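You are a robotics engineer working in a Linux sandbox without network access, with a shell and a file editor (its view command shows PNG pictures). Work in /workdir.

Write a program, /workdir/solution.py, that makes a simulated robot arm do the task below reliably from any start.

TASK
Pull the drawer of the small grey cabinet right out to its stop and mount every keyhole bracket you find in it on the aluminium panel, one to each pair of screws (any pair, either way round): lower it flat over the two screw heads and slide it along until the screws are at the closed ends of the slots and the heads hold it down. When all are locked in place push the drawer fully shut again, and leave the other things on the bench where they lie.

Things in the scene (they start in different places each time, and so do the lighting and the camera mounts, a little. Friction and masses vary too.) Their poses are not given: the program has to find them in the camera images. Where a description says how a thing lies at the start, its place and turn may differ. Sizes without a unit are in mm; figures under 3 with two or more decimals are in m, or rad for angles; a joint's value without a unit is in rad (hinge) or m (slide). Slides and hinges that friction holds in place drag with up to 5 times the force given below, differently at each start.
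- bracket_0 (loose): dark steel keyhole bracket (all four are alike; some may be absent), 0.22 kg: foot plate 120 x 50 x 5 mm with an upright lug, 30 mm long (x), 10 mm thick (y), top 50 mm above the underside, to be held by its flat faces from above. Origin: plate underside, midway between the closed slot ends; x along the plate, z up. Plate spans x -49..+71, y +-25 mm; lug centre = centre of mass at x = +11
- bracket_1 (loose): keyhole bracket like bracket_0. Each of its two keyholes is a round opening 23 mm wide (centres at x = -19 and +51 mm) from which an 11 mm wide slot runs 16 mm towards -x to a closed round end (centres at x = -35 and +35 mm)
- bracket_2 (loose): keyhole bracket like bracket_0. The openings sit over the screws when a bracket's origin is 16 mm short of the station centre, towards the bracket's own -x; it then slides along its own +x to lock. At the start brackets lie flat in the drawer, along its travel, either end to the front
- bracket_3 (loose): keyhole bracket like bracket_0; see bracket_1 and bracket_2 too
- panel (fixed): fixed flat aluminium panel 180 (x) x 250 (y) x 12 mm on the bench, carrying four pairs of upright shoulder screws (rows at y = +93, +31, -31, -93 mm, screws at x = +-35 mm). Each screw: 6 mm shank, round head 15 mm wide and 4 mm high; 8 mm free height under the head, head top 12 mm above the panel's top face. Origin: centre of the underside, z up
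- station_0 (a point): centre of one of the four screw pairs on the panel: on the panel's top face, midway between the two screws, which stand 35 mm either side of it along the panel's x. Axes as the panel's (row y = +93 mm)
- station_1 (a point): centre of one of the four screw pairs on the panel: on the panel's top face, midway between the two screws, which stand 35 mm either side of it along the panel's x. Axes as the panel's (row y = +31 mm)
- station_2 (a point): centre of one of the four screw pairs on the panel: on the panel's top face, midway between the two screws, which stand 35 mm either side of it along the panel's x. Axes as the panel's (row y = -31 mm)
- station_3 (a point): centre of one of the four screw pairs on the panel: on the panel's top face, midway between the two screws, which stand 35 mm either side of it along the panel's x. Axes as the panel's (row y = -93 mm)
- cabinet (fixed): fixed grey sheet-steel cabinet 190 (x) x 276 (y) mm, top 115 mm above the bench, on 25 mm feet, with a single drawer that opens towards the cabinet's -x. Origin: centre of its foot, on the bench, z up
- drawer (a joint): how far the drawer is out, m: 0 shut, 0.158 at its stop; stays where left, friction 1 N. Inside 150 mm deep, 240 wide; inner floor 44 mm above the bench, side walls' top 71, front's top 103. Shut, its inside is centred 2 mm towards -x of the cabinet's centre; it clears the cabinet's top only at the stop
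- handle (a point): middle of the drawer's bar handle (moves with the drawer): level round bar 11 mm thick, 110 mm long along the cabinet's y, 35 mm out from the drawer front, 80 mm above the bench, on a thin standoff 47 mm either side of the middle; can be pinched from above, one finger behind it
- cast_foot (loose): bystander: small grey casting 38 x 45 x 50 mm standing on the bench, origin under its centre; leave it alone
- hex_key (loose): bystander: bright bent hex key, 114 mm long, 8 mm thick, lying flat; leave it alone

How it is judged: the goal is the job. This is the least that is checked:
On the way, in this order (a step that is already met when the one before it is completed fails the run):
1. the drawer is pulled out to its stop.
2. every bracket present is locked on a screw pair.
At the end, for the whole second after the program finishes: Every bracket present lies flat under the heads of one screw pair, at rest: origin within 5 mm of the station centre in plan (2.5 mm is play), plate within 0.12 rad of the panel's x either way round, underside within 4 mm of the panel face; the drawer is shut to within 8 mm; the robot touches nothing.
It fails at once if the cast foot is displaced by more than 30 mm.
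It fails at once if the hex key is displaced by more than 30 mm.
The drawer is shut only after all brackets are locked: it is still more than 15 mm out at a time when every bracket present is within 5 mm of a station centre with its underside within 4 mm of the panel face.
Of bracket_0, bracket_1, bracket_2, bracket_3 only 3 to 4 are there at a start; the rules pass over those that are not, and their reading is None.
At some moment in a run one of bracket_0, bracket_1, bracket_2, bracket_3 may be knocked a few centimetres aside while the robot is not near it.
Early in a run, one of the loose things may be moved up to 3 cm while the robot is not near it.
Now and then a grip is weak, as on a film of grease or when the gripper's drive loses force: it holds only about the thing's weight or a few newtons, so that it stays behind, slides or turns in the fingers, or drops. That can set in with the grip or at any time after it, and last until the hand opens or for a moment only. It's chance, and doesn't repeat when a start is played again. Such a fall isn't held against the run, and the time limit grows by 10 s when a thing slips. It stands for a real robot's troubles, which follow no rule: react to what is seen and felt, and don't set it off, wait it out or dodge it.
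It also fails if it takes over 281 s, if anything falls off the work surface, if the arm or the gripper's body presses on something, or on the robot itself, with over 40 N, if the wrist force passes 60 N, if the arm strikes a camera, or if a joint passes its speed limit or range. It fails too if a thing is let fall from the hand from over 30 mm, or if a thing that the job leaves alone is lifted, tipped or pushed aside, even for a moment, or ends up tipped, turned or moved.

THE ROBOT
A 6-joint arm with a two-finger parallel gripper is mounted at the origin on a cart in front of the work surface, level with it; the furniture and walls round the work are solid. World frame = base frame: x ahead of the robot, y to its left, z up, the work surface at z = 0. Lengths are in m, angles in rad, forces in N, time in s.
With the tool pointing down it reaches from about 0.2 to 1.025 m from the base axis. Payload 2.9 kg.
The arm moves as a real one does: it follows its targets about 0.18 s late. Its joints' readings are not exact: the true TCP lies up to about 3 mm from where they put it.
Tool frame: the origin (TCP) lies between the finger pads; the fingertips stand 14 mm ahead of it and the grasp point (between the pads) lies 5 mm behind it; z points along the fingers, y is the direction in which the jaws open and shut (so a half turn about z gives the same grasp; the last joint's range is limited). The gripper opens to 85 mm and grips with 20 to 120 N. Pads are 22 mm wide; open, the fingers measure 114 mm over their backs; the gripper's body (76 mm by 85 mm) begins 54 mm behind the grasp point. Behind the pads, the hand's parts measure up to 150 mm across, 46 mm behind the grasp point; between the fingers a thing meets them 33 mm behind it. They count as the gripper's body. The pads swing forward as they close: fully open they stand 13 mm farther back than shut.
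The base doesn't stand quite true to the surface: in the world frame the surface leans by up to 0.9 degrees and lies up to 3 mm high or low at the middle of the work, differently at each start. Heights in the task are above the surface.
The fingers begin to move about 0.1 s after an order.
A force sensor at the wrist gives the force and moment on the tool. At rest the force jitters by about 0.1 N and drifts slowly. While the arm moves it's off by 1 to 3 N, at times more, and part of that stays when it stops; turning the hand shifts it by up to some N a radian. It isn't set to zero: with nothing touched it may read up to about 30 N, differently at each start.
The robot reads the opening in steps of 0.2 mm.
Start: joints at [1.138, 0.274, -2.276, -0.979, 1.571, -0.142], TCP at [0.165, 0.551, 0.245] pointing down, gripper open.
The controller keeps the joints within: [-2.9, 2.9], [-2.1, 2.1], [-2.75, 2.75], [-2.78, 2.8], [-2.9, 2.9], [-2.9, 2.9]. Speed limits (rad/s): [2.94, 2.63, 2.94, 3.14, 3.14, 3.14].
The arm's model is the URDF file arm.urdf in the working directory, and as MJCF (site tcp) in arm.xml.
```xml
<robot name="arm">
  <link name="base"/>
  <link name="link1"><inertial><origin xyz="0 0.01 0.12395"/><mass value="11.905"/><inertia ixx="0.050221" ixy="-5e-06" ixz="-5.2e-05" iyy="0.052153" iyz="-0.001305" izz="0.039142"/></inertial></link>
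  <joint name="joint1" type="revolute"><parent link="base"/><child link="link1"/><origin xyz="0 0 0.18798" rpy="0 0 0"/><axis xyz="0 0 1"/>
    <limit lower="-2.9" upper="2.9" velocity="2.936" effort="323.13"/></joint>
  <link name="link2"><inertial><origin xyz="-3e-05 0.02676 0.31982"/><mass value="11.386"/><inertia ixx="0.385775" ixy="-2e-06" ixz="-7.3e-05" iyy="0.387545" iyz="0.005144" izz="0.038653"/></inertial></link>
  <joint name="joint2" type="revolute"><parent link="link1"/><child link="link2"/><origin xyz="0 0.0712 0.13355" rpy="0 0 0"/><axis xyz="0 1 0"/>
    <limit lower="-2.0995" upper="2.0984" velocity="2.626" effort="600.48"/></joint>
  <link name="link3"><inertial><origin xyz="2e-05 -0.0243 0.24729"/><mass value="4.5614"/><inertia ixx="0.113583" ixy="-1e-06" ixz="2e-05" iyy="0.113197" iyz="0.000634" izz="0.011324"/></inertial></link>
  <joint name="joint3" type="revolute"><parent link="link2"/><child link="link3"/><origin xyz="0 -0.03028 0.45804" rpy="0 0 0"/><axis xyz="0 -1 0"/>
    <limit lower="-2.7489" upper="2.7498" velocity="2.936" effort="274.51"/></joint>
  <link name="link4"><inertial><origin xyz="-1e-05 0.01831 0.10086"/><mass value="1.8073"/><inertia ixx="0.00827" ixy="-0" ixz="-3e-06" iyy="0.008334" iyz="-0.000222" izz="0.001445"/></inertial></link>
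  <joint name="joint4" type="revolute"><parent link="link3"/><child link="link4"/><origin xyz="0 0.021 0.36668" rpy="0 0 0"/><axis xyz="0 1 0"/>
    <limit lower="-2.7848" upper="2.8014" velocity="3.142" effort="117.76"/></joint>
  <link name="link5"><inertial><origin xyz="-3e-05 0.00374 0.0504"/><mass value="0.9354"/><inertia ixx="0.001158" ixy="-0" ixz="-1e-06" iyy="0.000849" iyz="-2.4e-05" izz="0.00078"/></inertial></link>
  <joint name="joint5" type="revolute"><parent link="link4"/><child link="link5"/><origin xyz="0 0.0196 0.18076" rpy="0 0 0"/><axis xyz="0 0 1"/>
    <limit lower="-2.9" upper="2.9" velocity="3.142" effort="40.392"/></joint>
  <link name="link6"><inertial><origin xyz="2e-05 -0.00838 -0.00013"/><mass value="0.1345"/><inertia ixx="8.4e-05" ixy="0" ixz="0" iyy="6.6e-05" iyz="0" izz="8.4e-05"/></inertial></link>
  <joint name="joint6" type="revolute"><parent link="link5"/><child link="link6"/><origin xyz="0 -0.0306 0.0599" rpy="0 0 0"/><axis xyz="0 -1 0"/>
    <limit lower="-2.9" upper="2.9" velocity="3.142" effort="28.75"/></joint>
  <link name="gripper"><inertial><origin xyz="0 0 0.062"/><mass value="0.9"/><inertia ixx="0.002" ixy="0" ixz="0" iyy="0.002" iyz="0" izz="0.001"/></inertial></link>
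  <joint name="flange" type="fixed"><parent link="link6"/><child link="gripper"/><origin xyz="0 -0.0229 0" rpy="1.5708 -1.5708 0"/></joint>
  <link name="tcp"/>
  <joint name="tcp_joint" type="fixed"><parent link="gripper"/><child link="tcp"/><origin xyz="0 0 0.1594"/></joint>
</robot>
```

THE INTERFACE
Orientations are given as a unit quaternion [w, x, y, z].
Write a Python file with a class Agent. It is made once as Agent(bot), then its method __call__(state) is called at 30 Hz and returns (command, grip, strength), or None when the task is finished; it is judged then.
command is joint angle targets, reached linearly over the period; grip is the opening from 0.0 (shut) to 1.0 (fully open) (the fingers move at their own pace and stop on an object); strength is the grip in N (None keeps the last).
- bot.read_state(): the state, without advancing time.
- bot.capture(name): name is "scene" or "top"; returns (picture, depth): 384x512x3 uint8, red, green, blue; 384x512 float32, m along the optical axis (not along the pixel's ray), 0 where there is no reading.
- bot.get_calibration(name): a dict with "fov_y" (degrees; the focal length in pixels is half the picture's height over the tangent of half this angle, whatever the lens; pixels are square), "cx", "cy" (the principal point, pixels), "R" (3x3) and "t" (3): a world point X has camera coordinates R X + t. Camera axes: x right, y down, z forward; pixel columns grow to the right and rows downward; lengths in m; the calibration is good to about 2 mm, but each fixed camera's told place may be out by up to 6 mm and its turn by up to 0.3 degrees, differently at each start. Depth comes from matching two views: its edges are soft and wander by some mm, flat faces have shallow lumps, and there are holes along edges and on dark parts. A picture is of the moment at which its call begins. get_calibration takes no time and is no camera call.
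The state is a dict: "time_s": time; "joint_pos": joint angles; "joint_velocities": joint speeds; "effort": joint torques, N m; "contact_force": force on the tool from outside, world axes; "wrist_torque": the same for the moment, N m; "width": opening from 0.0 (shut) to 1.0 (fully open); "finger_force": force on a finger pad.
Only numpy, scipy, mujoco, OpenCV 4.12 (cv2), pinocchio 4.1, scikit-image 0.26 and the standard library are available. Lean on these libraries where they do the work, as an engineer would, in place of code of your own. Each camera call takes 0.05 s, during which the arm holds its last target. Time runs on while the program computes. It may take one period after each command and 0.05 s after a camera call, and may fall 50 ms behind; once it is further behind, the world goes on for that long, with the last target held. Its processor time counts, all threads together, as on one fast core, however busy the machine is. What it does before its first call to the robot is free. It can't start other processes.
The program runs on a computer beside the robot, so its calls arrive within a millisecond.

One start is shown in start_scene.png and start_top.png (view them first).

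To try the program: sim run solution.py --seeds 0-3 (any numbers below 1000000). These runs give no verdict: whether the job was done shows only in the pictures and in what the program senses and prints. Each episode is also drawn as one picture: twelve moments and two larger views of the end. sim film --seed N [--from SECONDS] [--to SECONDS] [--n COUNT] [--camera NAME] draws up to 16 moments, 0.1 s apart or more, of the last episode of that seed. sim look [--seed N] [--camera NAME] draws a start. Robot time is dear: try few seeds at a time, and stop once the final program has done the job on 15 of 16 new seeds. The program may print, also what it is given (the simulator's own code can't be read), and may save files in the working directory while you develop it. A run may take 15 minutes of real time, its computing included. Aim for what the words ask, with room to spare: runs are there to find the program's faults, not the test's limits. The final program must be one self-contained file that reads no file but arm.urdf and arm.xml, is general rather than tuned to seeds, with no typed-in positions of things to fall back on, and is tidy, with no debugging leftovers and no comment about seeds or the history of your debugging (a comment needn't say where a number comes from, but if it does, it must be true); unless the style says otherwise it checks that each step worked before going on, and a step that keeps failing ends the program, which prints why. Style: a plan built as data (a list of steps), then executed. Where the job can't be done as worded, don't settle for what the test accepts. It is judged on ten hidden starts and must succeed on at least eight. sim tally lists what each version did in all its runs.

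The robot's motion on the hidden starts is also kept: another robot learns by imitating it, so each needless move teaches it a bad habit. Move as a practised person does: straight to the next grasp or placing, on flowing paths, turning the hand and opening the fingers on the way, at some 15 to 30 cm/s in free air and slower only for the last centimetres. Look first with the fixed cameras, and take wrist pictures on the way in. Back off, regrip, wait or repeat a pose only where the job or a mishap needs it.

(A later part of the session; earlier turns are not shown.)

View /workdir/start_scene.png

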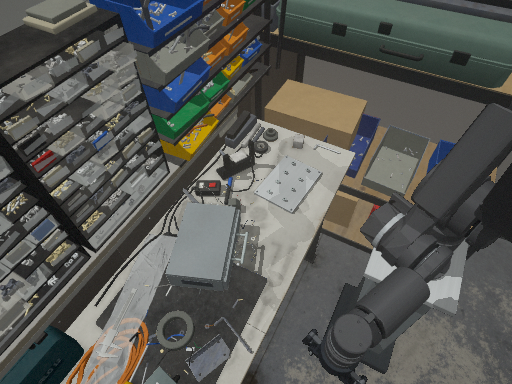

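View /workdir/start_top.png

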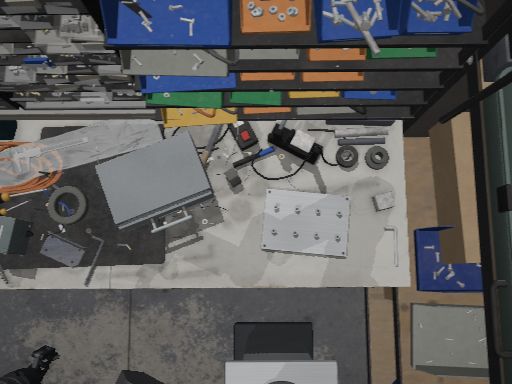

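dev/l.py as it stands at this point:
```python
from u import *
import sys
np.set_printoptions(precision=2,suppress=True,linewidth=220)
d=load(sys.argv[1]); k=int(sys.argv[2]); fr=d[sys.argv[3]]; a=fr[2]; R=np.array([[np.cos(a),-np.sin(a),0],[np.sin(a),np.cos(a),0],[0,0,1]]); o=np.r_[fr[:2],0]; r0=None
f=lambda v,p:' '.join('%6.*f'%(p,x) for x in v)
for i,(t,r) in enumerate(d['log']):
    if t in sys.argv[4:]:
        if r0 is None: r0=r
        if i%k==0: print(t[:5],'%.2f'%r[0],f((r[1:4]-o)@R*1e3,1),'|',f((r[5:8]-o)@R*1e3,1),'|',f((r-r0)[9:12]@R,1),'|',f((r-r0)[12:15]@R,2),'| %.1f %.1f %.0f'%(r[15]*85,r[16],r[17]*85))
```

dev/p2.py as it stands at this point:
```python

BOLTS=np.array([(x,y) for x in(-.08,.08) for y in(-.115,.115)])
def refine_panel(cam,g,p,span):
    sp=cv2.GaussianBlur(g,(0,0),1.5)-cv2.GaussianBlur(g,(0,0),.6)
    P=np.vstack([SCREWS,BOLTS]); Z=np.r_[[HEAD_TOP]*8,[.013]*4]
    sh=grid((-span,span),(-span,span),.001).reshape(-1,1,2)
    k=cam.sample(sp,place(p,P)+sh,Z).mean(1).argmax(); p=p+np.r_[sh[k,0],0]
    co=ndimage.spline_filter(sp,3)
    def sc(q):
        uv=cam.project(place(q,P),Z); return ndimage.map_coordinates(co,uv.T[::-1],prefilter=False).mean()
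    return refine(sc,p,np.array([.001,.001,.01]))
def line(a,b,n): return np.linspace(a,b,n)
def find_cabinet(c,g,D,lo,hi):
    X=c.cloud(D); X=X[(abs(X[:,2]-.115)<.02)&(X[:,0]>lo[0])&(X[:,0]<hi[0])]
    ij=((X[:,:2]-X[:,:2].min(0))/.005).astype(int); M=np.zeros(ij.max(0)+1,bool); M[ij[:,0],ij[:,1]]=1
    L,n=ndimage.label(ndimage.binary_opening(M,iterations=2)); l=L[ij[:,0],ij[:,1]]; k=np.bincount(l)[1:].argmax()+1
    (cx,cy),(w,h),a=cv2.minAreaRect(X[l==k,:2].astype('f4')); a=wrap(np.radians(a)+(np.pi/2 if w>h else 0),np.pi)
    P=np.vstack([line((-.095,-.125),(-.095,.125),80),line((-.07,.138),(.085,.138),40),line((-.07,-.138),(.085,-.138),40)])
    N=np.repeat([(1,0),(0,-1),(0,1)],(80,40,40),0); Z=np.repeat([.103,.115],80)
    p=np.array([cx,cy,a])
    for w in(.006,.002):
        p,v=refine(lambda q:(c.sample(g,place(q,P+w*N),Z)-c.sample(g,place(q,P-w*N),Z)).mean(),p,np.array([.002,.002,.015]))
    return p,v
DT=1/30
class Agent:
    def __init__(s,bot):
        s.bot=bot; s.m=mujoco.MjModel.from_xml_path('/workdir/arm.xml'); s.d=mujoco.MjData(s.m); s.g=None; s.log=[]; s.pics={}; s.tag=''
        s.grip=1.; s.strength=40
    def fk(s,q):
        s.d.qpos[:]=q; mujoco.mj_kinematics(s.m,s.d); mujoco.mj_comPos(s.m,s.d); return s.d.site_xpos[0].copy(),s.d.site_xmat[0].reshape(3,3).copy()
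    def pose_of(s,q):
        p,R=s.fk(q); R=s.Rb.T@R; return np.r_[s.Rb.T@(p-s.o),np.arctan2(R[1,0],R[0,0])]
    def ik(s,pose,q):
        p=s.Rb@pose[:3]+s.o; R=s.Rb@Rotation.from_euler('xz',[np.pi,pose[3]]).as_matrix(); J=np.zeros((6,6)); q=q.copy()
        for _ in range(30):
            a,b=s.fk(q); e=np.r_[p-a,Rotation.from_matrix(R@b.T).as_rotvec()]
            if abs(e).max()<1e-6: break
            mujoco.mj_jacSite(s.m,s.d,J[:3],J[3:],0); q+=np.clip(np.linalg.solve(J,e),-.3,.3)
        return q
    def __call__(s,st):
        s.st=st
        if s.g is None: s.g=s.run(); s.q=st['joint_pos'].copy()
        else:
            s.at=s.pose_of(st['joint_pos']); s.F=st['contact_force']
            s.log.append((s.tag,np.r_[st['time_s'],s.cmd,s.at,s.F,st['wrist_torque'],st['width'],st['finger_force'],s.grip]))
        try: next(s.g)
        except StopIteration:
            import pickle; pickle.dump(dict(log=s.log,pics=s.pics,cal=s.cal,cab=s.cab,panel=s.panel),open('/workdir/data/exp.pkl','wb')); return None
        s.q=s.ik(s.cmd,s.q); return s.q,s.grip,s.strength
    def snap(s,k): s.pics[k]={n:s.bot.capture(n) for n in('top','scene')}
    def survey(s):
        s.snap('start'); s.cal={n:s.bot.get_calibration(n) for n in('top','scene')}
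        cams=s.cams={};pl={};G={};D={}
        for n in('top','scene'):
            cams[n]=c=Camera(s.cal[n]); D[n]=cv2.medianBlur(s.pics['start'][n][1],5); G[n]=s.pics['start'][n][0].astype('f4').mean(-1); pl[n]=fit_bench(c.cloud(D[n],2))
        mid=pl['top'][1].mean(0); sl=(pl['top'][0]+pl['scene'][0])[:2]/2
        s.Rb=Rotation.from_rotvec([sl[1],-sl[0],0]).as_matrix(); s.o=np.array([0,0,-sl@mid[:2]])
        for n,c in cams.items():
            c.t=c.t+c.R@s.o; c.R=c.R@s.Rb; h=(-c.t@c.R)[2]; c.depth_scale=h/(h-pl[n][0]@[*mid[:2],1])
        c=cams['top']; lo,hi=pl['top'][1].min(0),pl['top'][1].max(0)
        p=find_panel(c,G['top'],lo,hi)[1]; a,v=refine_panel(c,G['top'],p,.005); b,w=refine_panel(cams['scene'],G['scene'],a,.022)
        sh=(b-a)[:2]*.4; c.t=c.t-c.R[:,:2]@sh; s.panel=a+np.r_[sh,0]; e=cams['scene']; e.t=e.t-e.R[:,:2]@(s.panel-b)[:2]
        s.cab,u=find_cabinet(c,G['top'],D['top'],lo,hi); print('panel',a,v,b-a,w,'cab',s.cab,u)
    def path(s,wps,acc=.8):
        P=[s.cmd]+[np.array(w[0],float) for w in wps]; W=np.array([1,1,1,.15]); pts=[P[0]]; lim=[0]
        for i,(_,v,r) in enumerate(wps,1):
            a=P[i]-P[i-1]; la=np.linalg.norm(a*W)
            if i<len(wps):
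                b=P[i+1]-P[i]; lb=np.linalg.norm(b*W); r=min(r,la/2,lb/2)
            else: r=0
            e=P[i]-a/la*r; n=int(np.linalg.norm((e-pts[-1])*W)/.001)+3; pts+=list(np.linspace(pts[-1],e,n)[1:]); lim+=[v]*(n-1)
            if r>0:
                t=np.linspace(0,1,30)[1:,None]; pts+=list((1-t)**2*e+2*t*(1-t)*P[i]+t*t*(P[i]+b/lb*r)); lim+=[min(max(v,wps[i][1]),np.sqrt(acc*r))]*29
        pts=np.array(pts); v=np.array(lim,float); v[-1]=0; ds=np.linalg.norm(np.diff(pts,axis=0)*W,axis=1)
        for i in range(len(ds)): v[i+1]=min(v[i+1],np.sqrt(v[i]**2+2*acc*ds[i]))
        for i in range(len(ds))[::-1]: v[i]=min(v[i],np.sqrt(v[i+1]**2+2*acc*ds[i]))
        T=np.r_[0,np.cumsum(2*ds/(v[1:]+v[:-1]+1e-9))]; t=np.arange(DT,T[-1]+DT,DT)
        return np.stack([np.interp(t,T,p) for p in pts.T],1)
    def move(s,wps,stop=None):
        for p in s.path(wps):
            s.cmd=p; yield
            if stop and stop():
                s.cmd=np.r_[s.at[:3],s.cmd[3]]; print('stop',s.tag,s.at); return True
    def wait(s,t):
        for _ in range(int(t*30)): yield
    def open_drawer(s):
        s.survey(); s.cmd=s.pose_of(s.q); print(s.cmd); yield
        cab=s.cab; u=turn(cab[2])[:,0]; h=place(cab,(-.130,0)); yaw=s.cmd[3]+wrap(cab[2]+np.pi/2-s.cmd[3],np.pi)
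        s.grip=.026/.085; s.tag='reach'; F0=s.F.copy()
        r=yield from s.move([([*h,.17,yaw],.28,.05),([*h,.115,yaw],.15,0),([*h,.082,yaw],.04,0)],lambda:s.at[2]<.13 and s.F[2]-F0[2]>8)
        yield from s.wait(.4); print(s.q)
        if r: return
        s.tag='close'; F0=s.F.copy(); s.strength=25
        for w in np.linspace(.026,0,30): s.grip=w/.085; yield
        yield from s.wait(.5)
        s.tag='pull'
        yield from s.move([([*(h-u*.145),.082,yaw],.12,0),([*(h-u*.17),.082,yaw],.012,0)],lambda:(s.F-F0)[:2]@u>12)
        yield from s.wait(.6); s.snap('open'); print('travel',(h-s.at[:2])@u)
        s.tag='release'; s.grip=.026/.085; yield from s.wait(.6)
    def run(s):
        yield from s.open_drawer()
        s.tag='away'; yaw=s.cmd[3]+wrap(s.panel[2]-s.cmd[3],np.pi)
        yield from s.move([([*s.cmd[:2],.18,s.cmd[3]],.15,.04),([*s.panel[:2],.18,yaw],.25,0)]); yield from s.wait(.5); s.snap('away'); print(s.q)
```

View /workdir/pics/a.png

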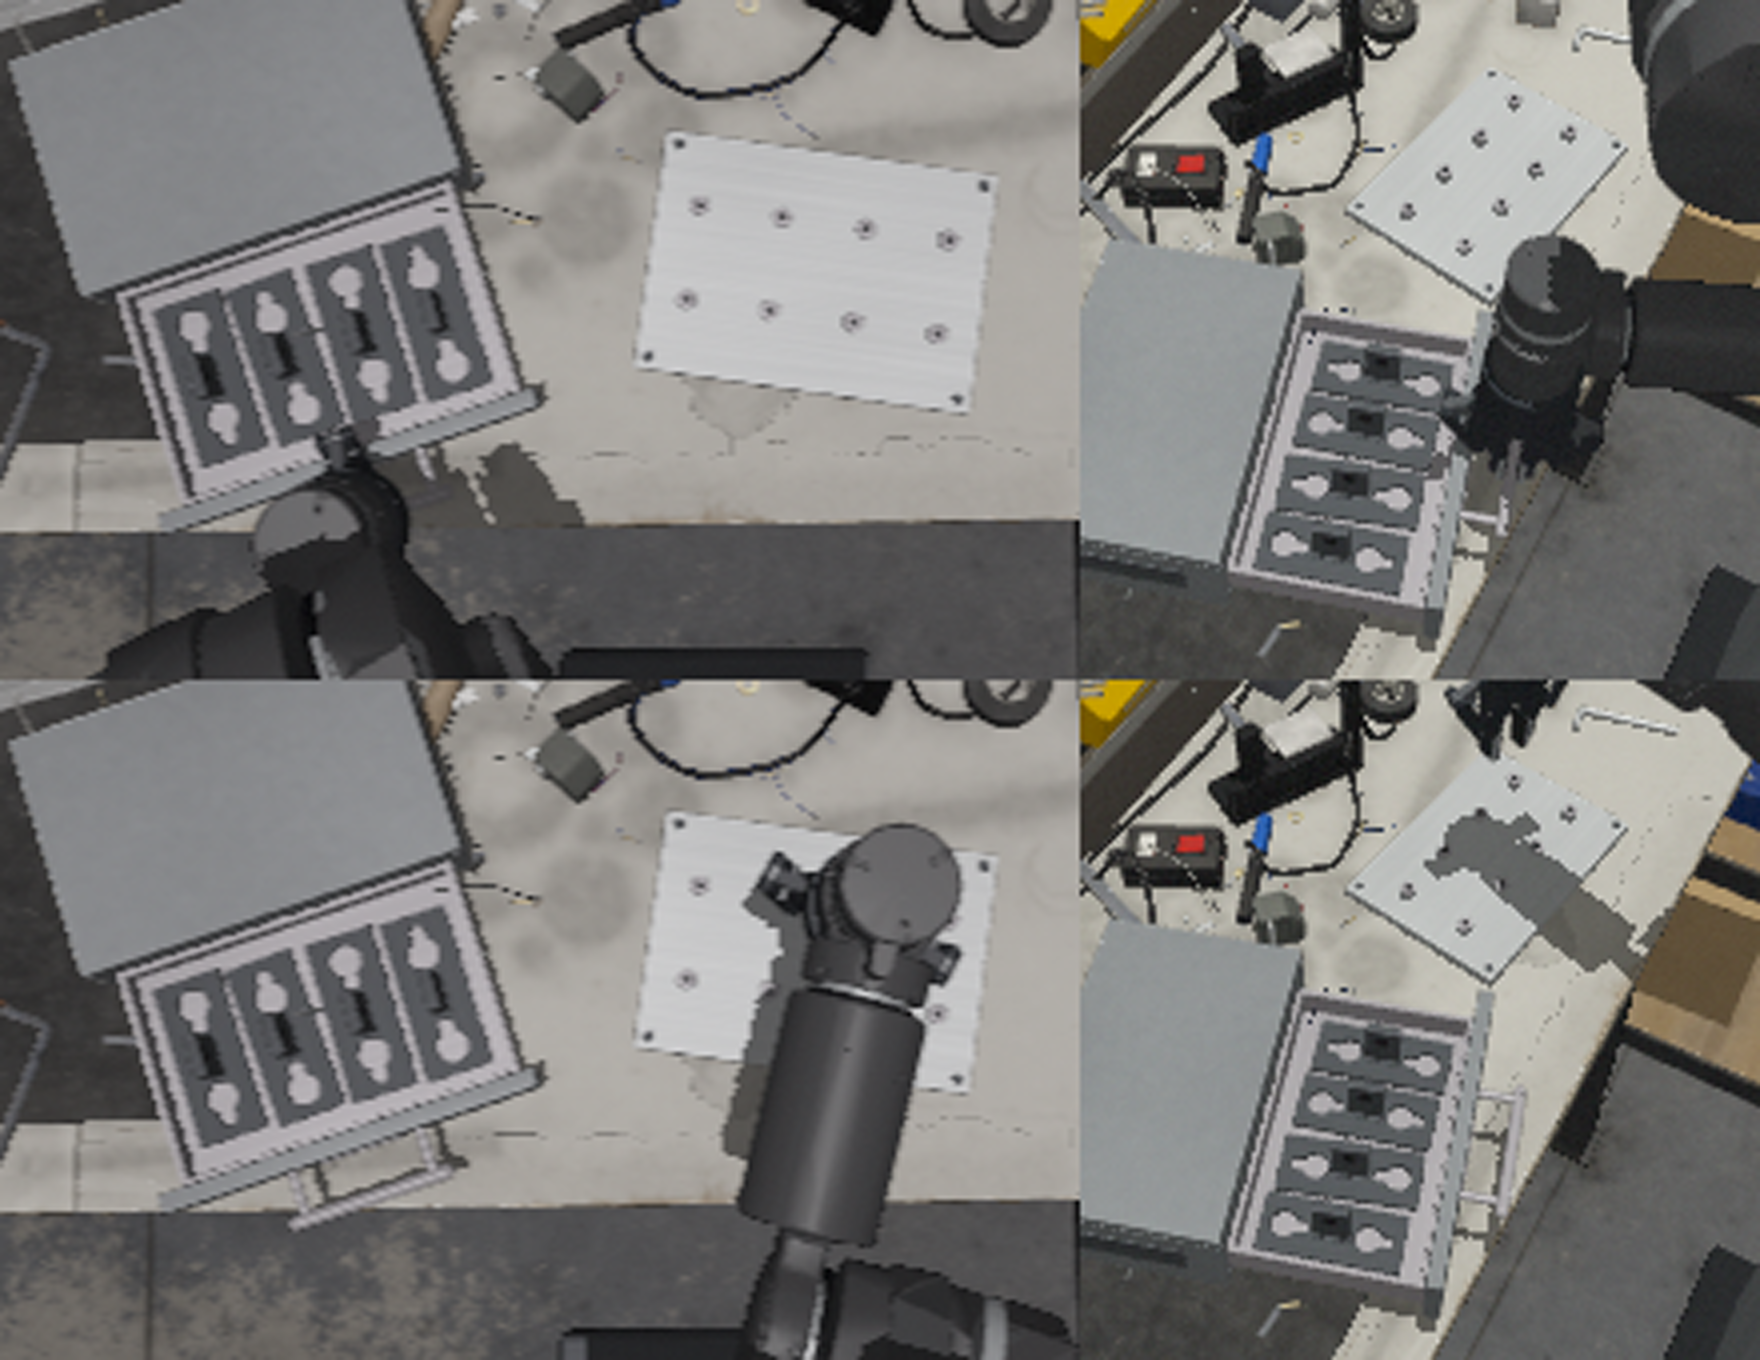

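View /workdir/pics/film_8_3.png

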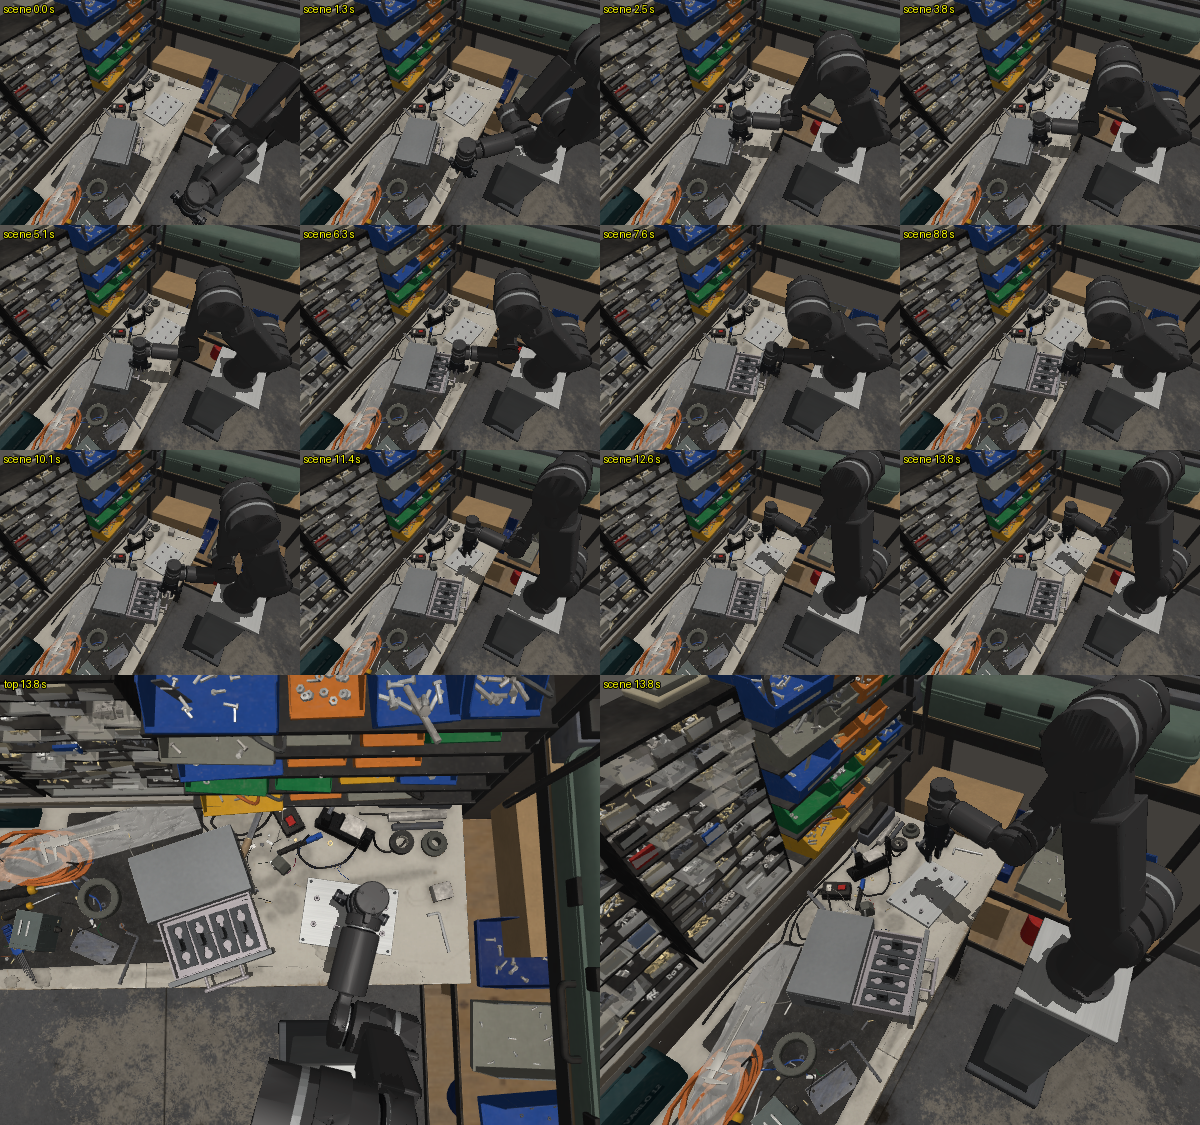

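```bash
cd /workdir; cat dev/p1.py dev/p2.py > dev/e2.py; sed -i "s/st\['finger_force'\],s.grip\]/st['finger_force'],s.grip,s.q,st['joint_pos'],st['effort'],st['joint_velocities']]/" dev/e2.py; cat >> dev/e2.py <<'E'
    def run(s):
        s.survey(); s.cmd=s.pose_of(s.q); yield
        s.tag='go'; p=np.array([*s.panel[:2],.09,s.panel[2]]); u=np.r_[turn(p[3])[:,0],0,0]; v=np.r_[turn(p[3])[:,1],0,0]; z=np.array([0,0,1,0])
        yield from s.move([([.48,.3,.2,.3],.25,.1),(p+z*.1,.25,.05),(p+z*.02,.15,0)]);
        for tag,d,sp in[('down',-z*.02,.015),('up',z*.0012,.01),('x',u*.016,.015),('rise',z*.04,.15),('fall',-z*.02,.1),('down2',-z*.02,.015),('x2',-u*.016,.015),('y',v*.004,.01),('y2',-v*.008,.01),('x3',u*.016,.04),('x4',-u*.016,.005),('x5',u*.08,.15),('x6',-u*.08,.15)]:
            s.tag=tag; yield from s.move([(s.cmd+d,sp,0)]); yield from s.wait(.6)
E
sim run dev/e2.py --seeds 1; cp data/exp.pkl data/id.pkl;  python3 dev/l.py id 2 panel down up x down2 x2 y y2 x3 | cut -c1-80
```

```text
seed 1: ran (26.59 s, 0.12 s of it while the program computed)
  peaks (forces smoothed over 0.04 s; joint_speed as a share of its limit): {'wrist_N': 1.24, 'joint_speed': 0.2}
  printed:
    panel [ 0.55001896 -0.04002616 -0.00329403] 38.94560596683379 [ 0.00716921 -0.00336406  0.0005709 ] 34.4628077283254 cab [0.65890667 0.40221346 0.38895615] 51.226097106933594
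seed 1 drawn, picture: /workdir/pics/film_9_1.png
1 run
down 4.19    0.0    0.0  109.5 |    0.6   -1.1  115.9 |   -0.9   -0.7   -0.7 |  
down 4.26    0.0    0.0  108.9 |    0.2   -1.0  112.4 |   -0.4   -0.7   -0.3 |  
down 4.33    0.0    0.0  107.9 |    0.4   -1.1  111.4 |   -0.5   -0.1    0.0 |  
down 4.39    0.0    0.0  106.9 |    0.8   -1.2  111.3 |   -0.7   -0.1    0.5 |  
down 4.46    0.0    0.0  105.9 |    1.1   -1.3  110.9 |   -0.6   -0.3    0.3 |  
down 4.53    0.0    0.0  104.9 |    1.0   -1.0  109.8 |    0.2    0.0    0.3 |  
down 4.59    0.0    0.0  103.9 |    0.7   -0.9  108.2 |   -0.4   -0.5    0.6 |  
down 4.66    0.0    0.0  102.9 |    0.4   -0.8  106.5 |   -0.0   -0.5    0.1 |  
down 4.72    0.0    0.0  101.9 |    0.2   -0.8  105.1 |   -0.3   -0.2    0.4 |  
down 4.79    0.0    0.0  100.9 |    0.1   -0.8  103.8 |   -0.6   -0.2    0.4 |  
down 4.86    0.0    0.0   99.9 |    0.0   -0.8  102.6 |   -0.2   -0.0    0.4 |  
down 4.92    0.0    0.0   98.9 |   -0.0   -0.8  101.5 |   -0.6   -0.2   -0.0 |  
down 4.99    0.0    0.0   97.9 |   -0.1   -0.7  100.5 |   -0.6   -0.5    0.5 |  
down 5.06    0.0    0.0   96.9 |   -0.1   -0.8   99.5 |   -0.9   -0.1    0.3 |  
down 5.12    0.0    0.0   95.9 |   -0.2   -0.8   98.5 |   -0.2   -0.3    0.6 |  
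down 5.19    0.0    0.0   94.9 |   -0.3   -0.7   97.4 |   -0.4   -0.2    0.8 |  
down 5.26    0.0    0.0   93.9 |   -0.3   -0.7   96.3 |   -0.5    0.4   -0.3 |  
down 5.33    0.0    0.0   92.9 |   -0.4   -0.7   95.3 |   -0.8   -0.1    0.5 |  
down 5.39    0.0    0.0   91.9 |   -0.5   -0.6   94.3 |   -0.8   -0.3   -0.1 |  
down 5.46    0.0    0.0   90.9 |   -0.5   -0.2   93.2 |   -0.5   -0.3    0.3 |  
down 5.53    0.0    0.0   90.4 |   -0.6    0.0   92.2 |   -0.2   -0.2    0.5 |  
down 5.59    0.0    0.0   90.0 |   -0.7    0.1   91.2 |   -0.4    0.1    0.1 |  
down 5.66    0.0    0.0   90.0 |   -0.9    0.3   90.3 |   -0.5   -0.2    0.1 |  
down 5.72    0.0    0.0   90.0 |   -0.9    0.3   89.8 |   -0.7   -0.1    0.1 |  
down 5.79    0.0    0.0   90.0 |   -0.9    0.3   89.6 |   -0.6   -0.3    0.2 |  
down 5.86    0.0    0.0   90.0 |   -0.8    0.3   89.6 |   -0.5   -0.4    0.3 |  
down 5.92    0.0    0.0   90.0 |   -0.8    0.3   89.7 |   -0.7   -0.2    0.2 |  
down 5.99    0.0    0.0   90.0 |   -0.8    0.3   89.7 |   -0.8   -0.3    0.3 |  
down 6.06    0.0    0.0   90.0 |   -0.8    0.3   89.7 |   -0.7   -0.3    0.3 |  
down 6.12    0.0    0.0   90.0 |   -0.7    0.3   89.7 |   -0.6   -0.2    0.3 |  
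down 6.19    0.0    0.0   90.0 |   -0.8    0.3   89.7 |   -0.6   -0.3    0.2 |  
up 6.26    0.0    0.0   90.3 |   -0.7    0.3   89.7 |   -0.7   -0.2    0.2 |  -0
up 6.33    0.0    0.0   90.9 |   -0.8    0.3   89.7 |   -0.6   -0.2    0.3 |  -0
up 6.39    0.0    0.0   91.2 |   -0.8    0.3   89.7 |   -0.7   -0.2    0.3 |  -0
up 6.46    0.0    0.0   91.2 |   -0.8    0.3   89.7 |   -0.8   -0.2    0.3 |  -0
up 6.53    0.0    0.0   91.2 |   -0.8    0.3   89.7 |   -0.6   -0.3    0.3 |   0
up 6.59    0.0    0.0   91.2 |   -0.8    0.3   89.7 |   -0.7   -0.2    0.3 |  -0
up 6.66    0.0    0.0   91.2 |   -0.8    0.3   89.7 |   -0.7   -0.2    0.3 |  -0
up 6.72    0.0    0.0   91.2 |   -0.8    0.3   89.7 |   -0.7   -0.3    0.4 |  -0
up 6.79    0.0    0.0   91.2 |   -0.8    0.3   89.7 |   -0.6   -0.2    0.4 |  -0
up 6.86    0.0    0.0   91.2 |   -1.0    0.3   89.4 |   -0.5    0.3    0.0 |  -0
up 6.92    0.0    0.0   91.2 |   -1.0    0.4   89.3 |   -0.8    0.1    0.1 |  -0
up 6.99    0.0    0.0   91.2 |   -0.6    0.3   89.4 |   -0.3   -0.1    0.3 |  -0
x 7.06    0.5    0.0   91.2 |   -0.4    0.2   89.4 |   -0.2   -0.2    0.2 |  -0.
x 7.12    1.1   -0.0   91.2 |   -0.4    0.2   89.5 |   -0.6    0.1    0.4 |  -0.
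x 7.19    2.1   -0.0   91.2 |   -0.0    0.1   90.0 |   -0.8    0.0   -0.1 |  -0.
x 7.26    3.1    0.0   91.2 |    0.6   -0.0   90.6 |   -0.7   -0.5   -0.0 |  -0.
x 7.33    4.1    0.0   91.2 |    1.6   -0.2   91.0 |   -0.9   -0.7    0.3 |  -0.
x 7.39    5.1    0.0   91.2 |    2.6   -0.1   91.2 |   -0.8   -0.7    0.1 |  -0.
x 7.46    6.1    0.0   91.2 |    3.7    0.0   91.3 |   -0.6   -0.2    0.4 |  -0.
x 7.53    7.1    0.0   91.2 |    4.8    0.1   91.4 |   -1.0   -0.3    0.0 |  -0.
x 7.59    8.1    0.0   91.2 |    5.7    0.1   91.4 |   -0.8   -0.2   -0.0 |  -0.
x 7.66    9.1   -0.0   91.2 |    6.7    0.1   91.5 |   -0.8   -0.7    0.3 |  -0.
x 7.72   10.1   -0.0   91.2 |    7.7    0.1   91.6 |   -0.3   -0.3    0.3 |  -0.
x 7.79   11.1   -0.0   91.2 |    8.7    0.1   91.6 |   -0.8   -0.5    0.7 |  -0.
x 7.86   12.1   -0.0   91.2 |    9.7    0.1   91.7 |   -0.8   -0.1   -0.0 |  -0.
x 7.92   13.1   -0.0   91.2 |   10.8    0.1   91.8 |   -0.8   -0.6    0.4 |  -0.
x 7.99   14.1   -0.0   91.2 |   11.8   -0.0   91.9 |   -0.6   -0.2    0.7 |  -0.
x 8.06   15.1   -0.0   91.2 |   12.9    0.0   92.0 |   -1.0    0.5    0.2 |  -0.
x 8.12   15.6   -0.0   91.2 |   13.9    0.0   92.2 |   -0.3   -0.2    0.2 |  -0.
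x 8.19   16.0    0.0   91.2 |   14.9   -0.0   92.3 |   -0.5    0.3   -0.1 |   0.
x 8.26   16.0    0.0   91.2 |   15.7    0.0   92.4 |   -0.8   -0.2    0.1 |   0.
x 8.32   16.0    0.0   91.2 |   16.2   -0.0   92.5 |   -0.7   -0.1    0.1 |   0.
x 8.39   16.0    0.0   91.2 |   16.4    0.0   92.4 |   -0.6   -0.4    0.2 |  -0.
x 8.46   16.0    0.0   91.2 |   16.4   -0.0   92.4 |   -0.7   -0.2    0.1 |  -0.
x 8.53   16.0    0.0   91.2 |   16.4    0.0   92.4 |   -0.7   -0.2    0.1 |   0.
x 8.59   16.0    0.0   91.2 |   16.3    0.0   92.4 |   -0.7   -0.2    0.1 |   0.
x 8.66   16.0    0.0   91.2 |   16.3   -0.0   92.3 |   -0.8   -0.3    0.1 |  -0.
x 8.72   16.0    0.0   91.2 |   16.3    0.0   92.3 |   -0.7   -0.2    0.2 |  -0.
x 8.79   16.0    0.0   91.2 |   16.3    0.0   92.4 |   -0.7   -0.2    0.2 |  -0.
down2 10.86   16.0    0.0  110.7 |   17.2   -0.3  111.6 |   -0.1   -0.1    0.3 |
down2 10.93   16.0    0.0  110.1 |   16.8   -0.2  111.5 |   -0.2   -0.2    0.1 |
down2 10.99   16.0    0.0  109.1 |   16.5   -0.1  111.4 |   -0.3   -0.2    0.0 |
down2 11.06   16.0    0.0  108.1 |   16.6   -0.1  111.6 |   -0.6   -0.0    0.4 |
down2 11.12   16.0    0.0  107.1 |   16.8   -0.2  111.4 |   -0.2   -0.1    0.1 |
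down2 11.19   16.0    0.0  106.1 |   16.6   -0.2  110.2 |   -0.6   -0.0    0.7 |
down2 11.26   16.0    0.0  105.1 |   16.4   -0.1  108.6 |   -0.2   -0.1    0.4 |
down2 11.32   16.0    0.0  104.1 |   16.1   -0.1  107.1 |   -0.5    0.4    0.2 |
down2 11.39   16.0    0.0  103.1 |   16.0   -0.1  105.7 |   -0.1   -0.3   -0.2 |
down2 11.46   16.0    0.0  102.1 |   15.9   -0.1  104.6 |   -0.2   -0.4    0.2 |
down2 11.53   16.0    0.0  101.1 |   15.9   -0.1  103.6 |   -0.2   -0.7   -0.0 |
down2 11.59   16.0    0.0  100.1 |   15.9   -0.1  102.6 |   -0.8   -0.1    0.2 |
down2 11.66   16.0    0.0   99.1 |   15.9   -0.1  101.6 |   -0.6   -0.6    0.2 |
down2 11.72   16.0    0.0   98.1 |   15.9   -0.1  100.6 |   -0.6   -0.7    0.2 |
down2 11.79   16.0    0.0   97.1 |   15.8   -0.1   99.6 |   -0.3   -0.1    0.1 |
down2 11.86   16.0    0.0   96.1 |   15.8   -0.1   98.6 |   -0.8   -0.4    0.6 |
down2 11.93   16.0    0.0   95.1 |   15.7   -0.1   97.6 |   -0.2   -0.3    0.5 |
down2 11.99   16.0    0.0   94.1 |   15.6   -0.1   96.5 |   -0.1   -0.7    0.2 |
down2 12.06   16.0    0.0   93.1 |   15.6   -0.1   95.5 |   -0.2   -0.2    0.3 |
down2 12.12   16.0    0.0   92.1 |   15.5   -0.0   94.4 |   -0.1   -0.2   -0.0 |
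down2 12.19   16.0    0.0   91.6 |   15.5   -0.1   93.5 |   -0.7    0.1    0.5 |
down2 12.26   16.0    0.0   91.2 |   15.3   -0.0   92.4 |   -0.5    0.3    0.3 |
down2 12.32   16.0    0.0   91.2 |   15.2   -0.0   91.6 |   -0.2   -0.5    0.2 |
down2 12.39   16.0    0.0   91.2 |   15.1   -0.0   91.0 |   -0.3   -0.4    0.2 |
down2 12.46   16.0    0.0   91.2 |   15.1   -0.0   90.8 |   -0.6   -0.3    0.4 |
down2 12.53   16.0    0.0   91.2 |   15.2    0.2   90.8 |   -0.7   -0.2    0.8 |
down2 12.59   16.0    0.0   91.2 |   15.3    0.2   90.9 |   -0.5    0.0    0.5 |
down2 12.66   16.0    0.0   91.2 |   15.3    0.2   90.9 |   -0.6   -0.2    0.6 |
down2 12.72   16.0    0.0   91.2 |   15.3    0.3   90.9 |   -0.6   -0.2    0.6 |
down2 12.79   16.0    0.0   91.2 |   15.4    0.2   91.0 |   -0.6   -0.1    0.6 |
down2 12.86   16.0    0.0   91.2 |   15.3    0.2   91.0 |   -0.6   -0.1    0.6 |
x2 12.93   15.5   -0.0   91.2 |   15.3    0.2   90.9 |   -0.5   -0.2    0.6 |  -
x2 12.99   14.9    0.0   91.2 |   15.4    0.2   91.0 |   -0.4   -0.4    0.6 |  -
x2 13.06   13.9    0.0   91.2 |   15.6    0.2   91.2 |   -0.7   -0.1    0.5 |  -
x2 13.12   12.9    0.0   91.2 |   15.8    0.1   91.5 |   -0.4    0.1    0.5 |  -
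x2 13.19   11.9    0.0   91.2 |   16.3    0.1   92.0 |   -0.8   -0.1    0.4 |  -
x2 13.26   10.9   -0.0   91.2 |   16.1    0.1   92.3 |    0.0    0.1    0.3 |  -
x2 13.32    9.9   -0.0   91.2 |   14.7    0.4   92.0 |    0.0    0.3   -0.0 |  -
x2 13.39    8.9   -0.0   91.2 |   12.7    0.8   91.3 |   -0.6    0.2   -0.2 |  -
x2 13.46    7.9   -0.0   91.2 |   10.9    1.2   90.9 |   -0.5   -0.5    0.3 |   
x2 13.53    6.9    0.0   91.2 |    9.6    1.4   90.7 |   -0.3   -0.1   -0.3 |  -
x2 13.59    5.9    0.0   91.2 |    8.6    1.2   90.6 |   -0.5   -0.6   -0.2 |  -
x2 13.66    4.9    0.0   91.2 |    7.5    0.8   90.5 |    0.2   -0.3    0.2 |   
x2 13.72    3.9    0.0   91.2 |    6.4    0.6   90.4 |   -0.3   -0.2   -0.3 |  -
x2 13.79    2.9    0.0   91.2 |    5.3    0.4   90.3 |   -0.0   -0.3   -0.2 |  -
x2 13.86    1.9    0.0   91.2 |    4.2    0.3   90.2 |   -0.1    0.0   -0.5 |   
x2 13.93    0.9    0.0   91.2 |    3.1    0.2   90.1 |   -0.4    0.0   -0.1 |  -
x2 13.99    0.4    0.0   91.2 |    2.1    0.2   90.1 |   -0.1   -0.2    0.1 |  -
x2 14.06    0.0    0.0   91.2 |    1.1    0.2   90.0 |   -0.3   -0.3    0.2 |  -
x2 14.12    0.0    0.0   91.2 |    0.3    0.2   89.8 |   -0.3   -0.1    0.1 |  -
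x2 14.19    0.0    0.0   91.2 |   -0.2    0.2   89.8 |    0.0   -0.3    0.5 |  -
x2 14.26    0.0    0.0   91.2 |   -0.4    0.3   89.8 |   -0.3   -0.3    0.3 |  -
x2 14.32    0.0    0.0   91.2 |   -0.4    0.2   89.9 |   -0.3   -0.0    0.2 |  -
x2 14.39    0.0    0.0   91.2 |   -0.4    0.2   89.9 |   -0.3   -0.1    0.1 |  -
x2 14.46    0.0    0.0   91.2 |   -0.4    0.2   89.9 |   -0.4   -0.0   -0.0 |  -
x2 14.53    0.0    0.0   91.2 |   -0.4    0.2   89.9 |   -0.4   -0.0    0.0 |  -
x2 14.59    0.0    0.0   91.2 |   -0.4    0.2   89.9 |   -0.3   -0.0    0.0 |  -
x2 14.66    0.0    0.0   91.2 |   -0.5    0.2   89.9 |   -0.3   -0.0    0.0 |  -
y 14.72   -0.0    0.3   91.2 |   -0.4    0.2   90.2 |   -0.3   -0.1    0.1 |  -0
y 14.79   -0.0    0.7   91.2 |   -0.2    0.2   90.7 |   -0.1   -0.4    0.1 |  -0
y 14.86   -0.0    1.3   91.2 |    0.0    0.1   91.1 |   -0.3   -0.1    0.3 |  -0
y 14.93    0.0    2.0   91.2 |    0.1    0.1   91.3 |   -0.5   -0.1    0.1 |  -0
y 14.99   -0.0    2.7   91.2 |   -0.1    0.1   91.3 |   -0.4   -0.0    0.1 |  -0
y 15.06   -0.0    3.3   91.2 |   -0.1    0.2   91.2 |   -0.4    0.0    0.0 |  -0
y 15.12   -0.0    3.7   91.2 |   -0.2    0.2   91.2 |   -0.5   -0.3    0.1 |  -0
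y 15.19   -0.0    4.0   91.2 |   -0.1    0.5   91.3 |   -0.5   -0.5   -0.3 |  -0
y 15.26   -0.0    4.0   91.2 |   -0.0    1.4   91.4 |   -0.4    0.1   -0.3 |  -0
y 15.32   -0.0    4.0   91.2 |    0.0    2.2   91.4 |   -0.4   -0.3   -0.4 |  -0
y 15.39   -0.0    4.0   91.2 |    0.1    3.0   91.4 |   -0.2   -0.4    0.2 |   0
y 15.46   -0.0    4.0   91.2 |    0.1    3.4   91.4 |   -0.4   -0.3    0.1 |   0
y 15.53   -0.0    4.0   91.2 |    0.1    3.7   91.4 |   -0.4   -0.2    0.1 |  -0
y 15.59   -0.0    4.0   91.2 |    0.1    3.8   91.4 |   -0.5   -0.4   -0.1 |  -0
y 15.66   -0.0    4.0   91.2 |    0.1    3.9   91.4 |   -0.5   -0.3   -0.1 |  -0
y 15.72   -0.0    4.0   91.2 |    0.1    4.0   91.4 |   -0.5   -0.4   -0.1 |  -0
y 15.79   -0.0    4.0   91.2 |    0.1    4.1   91.4 |   -0.5   -0.4   -0.1 |   0
y2 15.86   -0.0    3.7   91.2 |    0.2    4.1   91.4 |   -0.6   -0.3   -0.1 |   
y2 15.93   -0.0    3.3   91.2 |    0.1    4.1   91.4 |   -0.6   -0.3   -0.2 |  -
y2 15.99   -0.0    2.8   91.2 |    0.1    4.1   91.4 |   -0.5   -0.4   -0.1 |  -
y2 16.06   -0.0    2.1   91.2 |    0.1    4.1   91.4 |   -0.5   -0.4   -0.2 |   
y2 16.12   -0.0    1.5   91.2 |    0.1    4.1   91.3 |   -0.6   -0.3   -0.1 |  -
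y2 16.19   -0.0    0.8   91.2 |    0.2    4.1   91.4 |   -0.5   -0.4   -0.1 |  -
y2 16.26   -0.0    0.1   91.2 |    0.1    4.0   91.4 |   -0.6   -0.4   -0.1 |  -
y2 16.32   -0.0   -0.5   91.2 |    0.1    3.8   91.4 |   -0.4    0.1    0.0 |   
y2 16.39   -0.0   -1.2   91.2 |    0.0    2.8   91.4 |   -0.3   -0.1    0.0 |  -
y2 16.46   -0.0   -1.9   91.2 |   -0.0    1.6   91.4 |   -0.5   -0.1   -0.2 |  -
y2 16.52   -0.0   -2.5   91.2 |   -0.1    0.5   91.4 |   -0.7   -0.2   -0.3 |   
y2 16.59   -0.0   -3.2   91.2 |   -0.2   -0.6   91.4 |   -0.6    0.1    0.1 |  -
y2 16.66   -0.0   -3.5   91.2 |   -0.2   -1.6   91.4 |   -0.7   -0.2    0.2 |  -
y2 16.73   -0.0   -3.9   91.2 |   -0.3   -2.4   91.4 |   -0.6    0.1    0.2 |  -
y2 16.79   -0.0   -4.0   91.2 |   -0.4   -3.0   91.4 |   -0.5   -0.2    0.1 |  -
y2 16.86   -0.0   -4.0   91.2 |   -0.5   -3.6   91.4 |   -0.3   -0.1   -0.2 |  -
y2 16.93   -0.0   -4.0   91.2 |   -0.5   -3.9   91.4 |   -0.3   -0.1    0.1 |  -
y2 16.99   -0.0   -4.0   91.2 |   -0.5   -4.0   91.4 |   -0.6   -0.1    0.1 |  -
y2 17.06   -0.0   -4.0   91.2 |   -0.5   -4.0   91.4 |   -0.6   -0.2    0.1 |  -
y2 17.12   -0.0   -4.0   91.2 |   -0.5   -4.0   91.4 |   -0.5   -0.0    0.1 |   
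y2 17.19   -0.0   -4.0   91.2 |   -0.7   -3.9   91.2 |   -0.5    0.3   -0.3 |  -
y2 17.26   -0.0   -4.0   91.2 |   -0.8   -3.9   91.1 |   -0.5   -0.0    0.0 |   
y2 17.32   -0.0   -4.0   91.2 |   -0.8   -3.9   91.1 |   -0.5    0.0   -0.0 |  -
x3 17.39    0.6   -4.0   91.2 |   -0.8   -3.9   91.0 |   -0.4   -0.1   -0.1 |  -
x3 17.46    3.0   -4.0   91.2 |   -0.9   -3.9   91.0 |   -0.3   -0.0    0.4 |  -
x3 17.52    5.7   -4.0   91.2 |   -0.6   -4.0   90.8 |   -0.6    0.1    0.1 |  -
x3 17.59    8.3   -4.0   91.2 |    1.0   -4.4   90.8 |   -0.8    0.4   -0.2 |   
x3 17.66   11.0   -4.0   91.2 |    3.9   -5.0   91.3 |   -1.1   -0.0   -0.1 |  -
x3 17.73   13.7   -4.0   91.2 |    7.0   -5.8   91.8 |   -0.1    1.1    0.0 |  -
x3 17.79   15.7   -4.0   91.2 |   10.0   -6.5   92.2 |   -0.3   -0.1   -0.0 |   
x3 17.86   16.0   -4.0   91.2 |   12.6   -6.8   92.6 |    0.6   -0.1    0.6 |  -
x3 17.93   16.0   -4.0   91.2 |   14.9   -6.6   92.9 |   -0.1    0.0    0.1 |  -
x3 17.99   16.0   -4.0   91.2 |   16.1   -6.1   93.1 |   -0.5   -0.2    0.1 |   
x3 18.06   16.0   -4.0   91.2 |   16.4   -5.4   93.0 |   -0.3    0.1    0.0 |  -
x3 18.12   16.0   -4.0   91.2 |   16.3   -4.9   92.8 |   -0.5   -0.3    0.2 |  -
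x3 18.19   16.0   -4.0   91.2 |   16.3   -4.6   92.8 |   -0.3   -0.4    0.4 |   
x3 18.26   16.0   -4.0   91.2 |   16.2   -4.4   92.7 |   -0.3   -0.4    0.2 |  -
x3 18.32   16.0   -4.0   91.2 |   16.2   -4.3   92.6 |   -0.4   -0.5    0.2 |  -
x3 18.39   16.0   -4.0   91.2 |   16.2   -4.3   92.7 |   -0.3   -0.5    0.1 |
```

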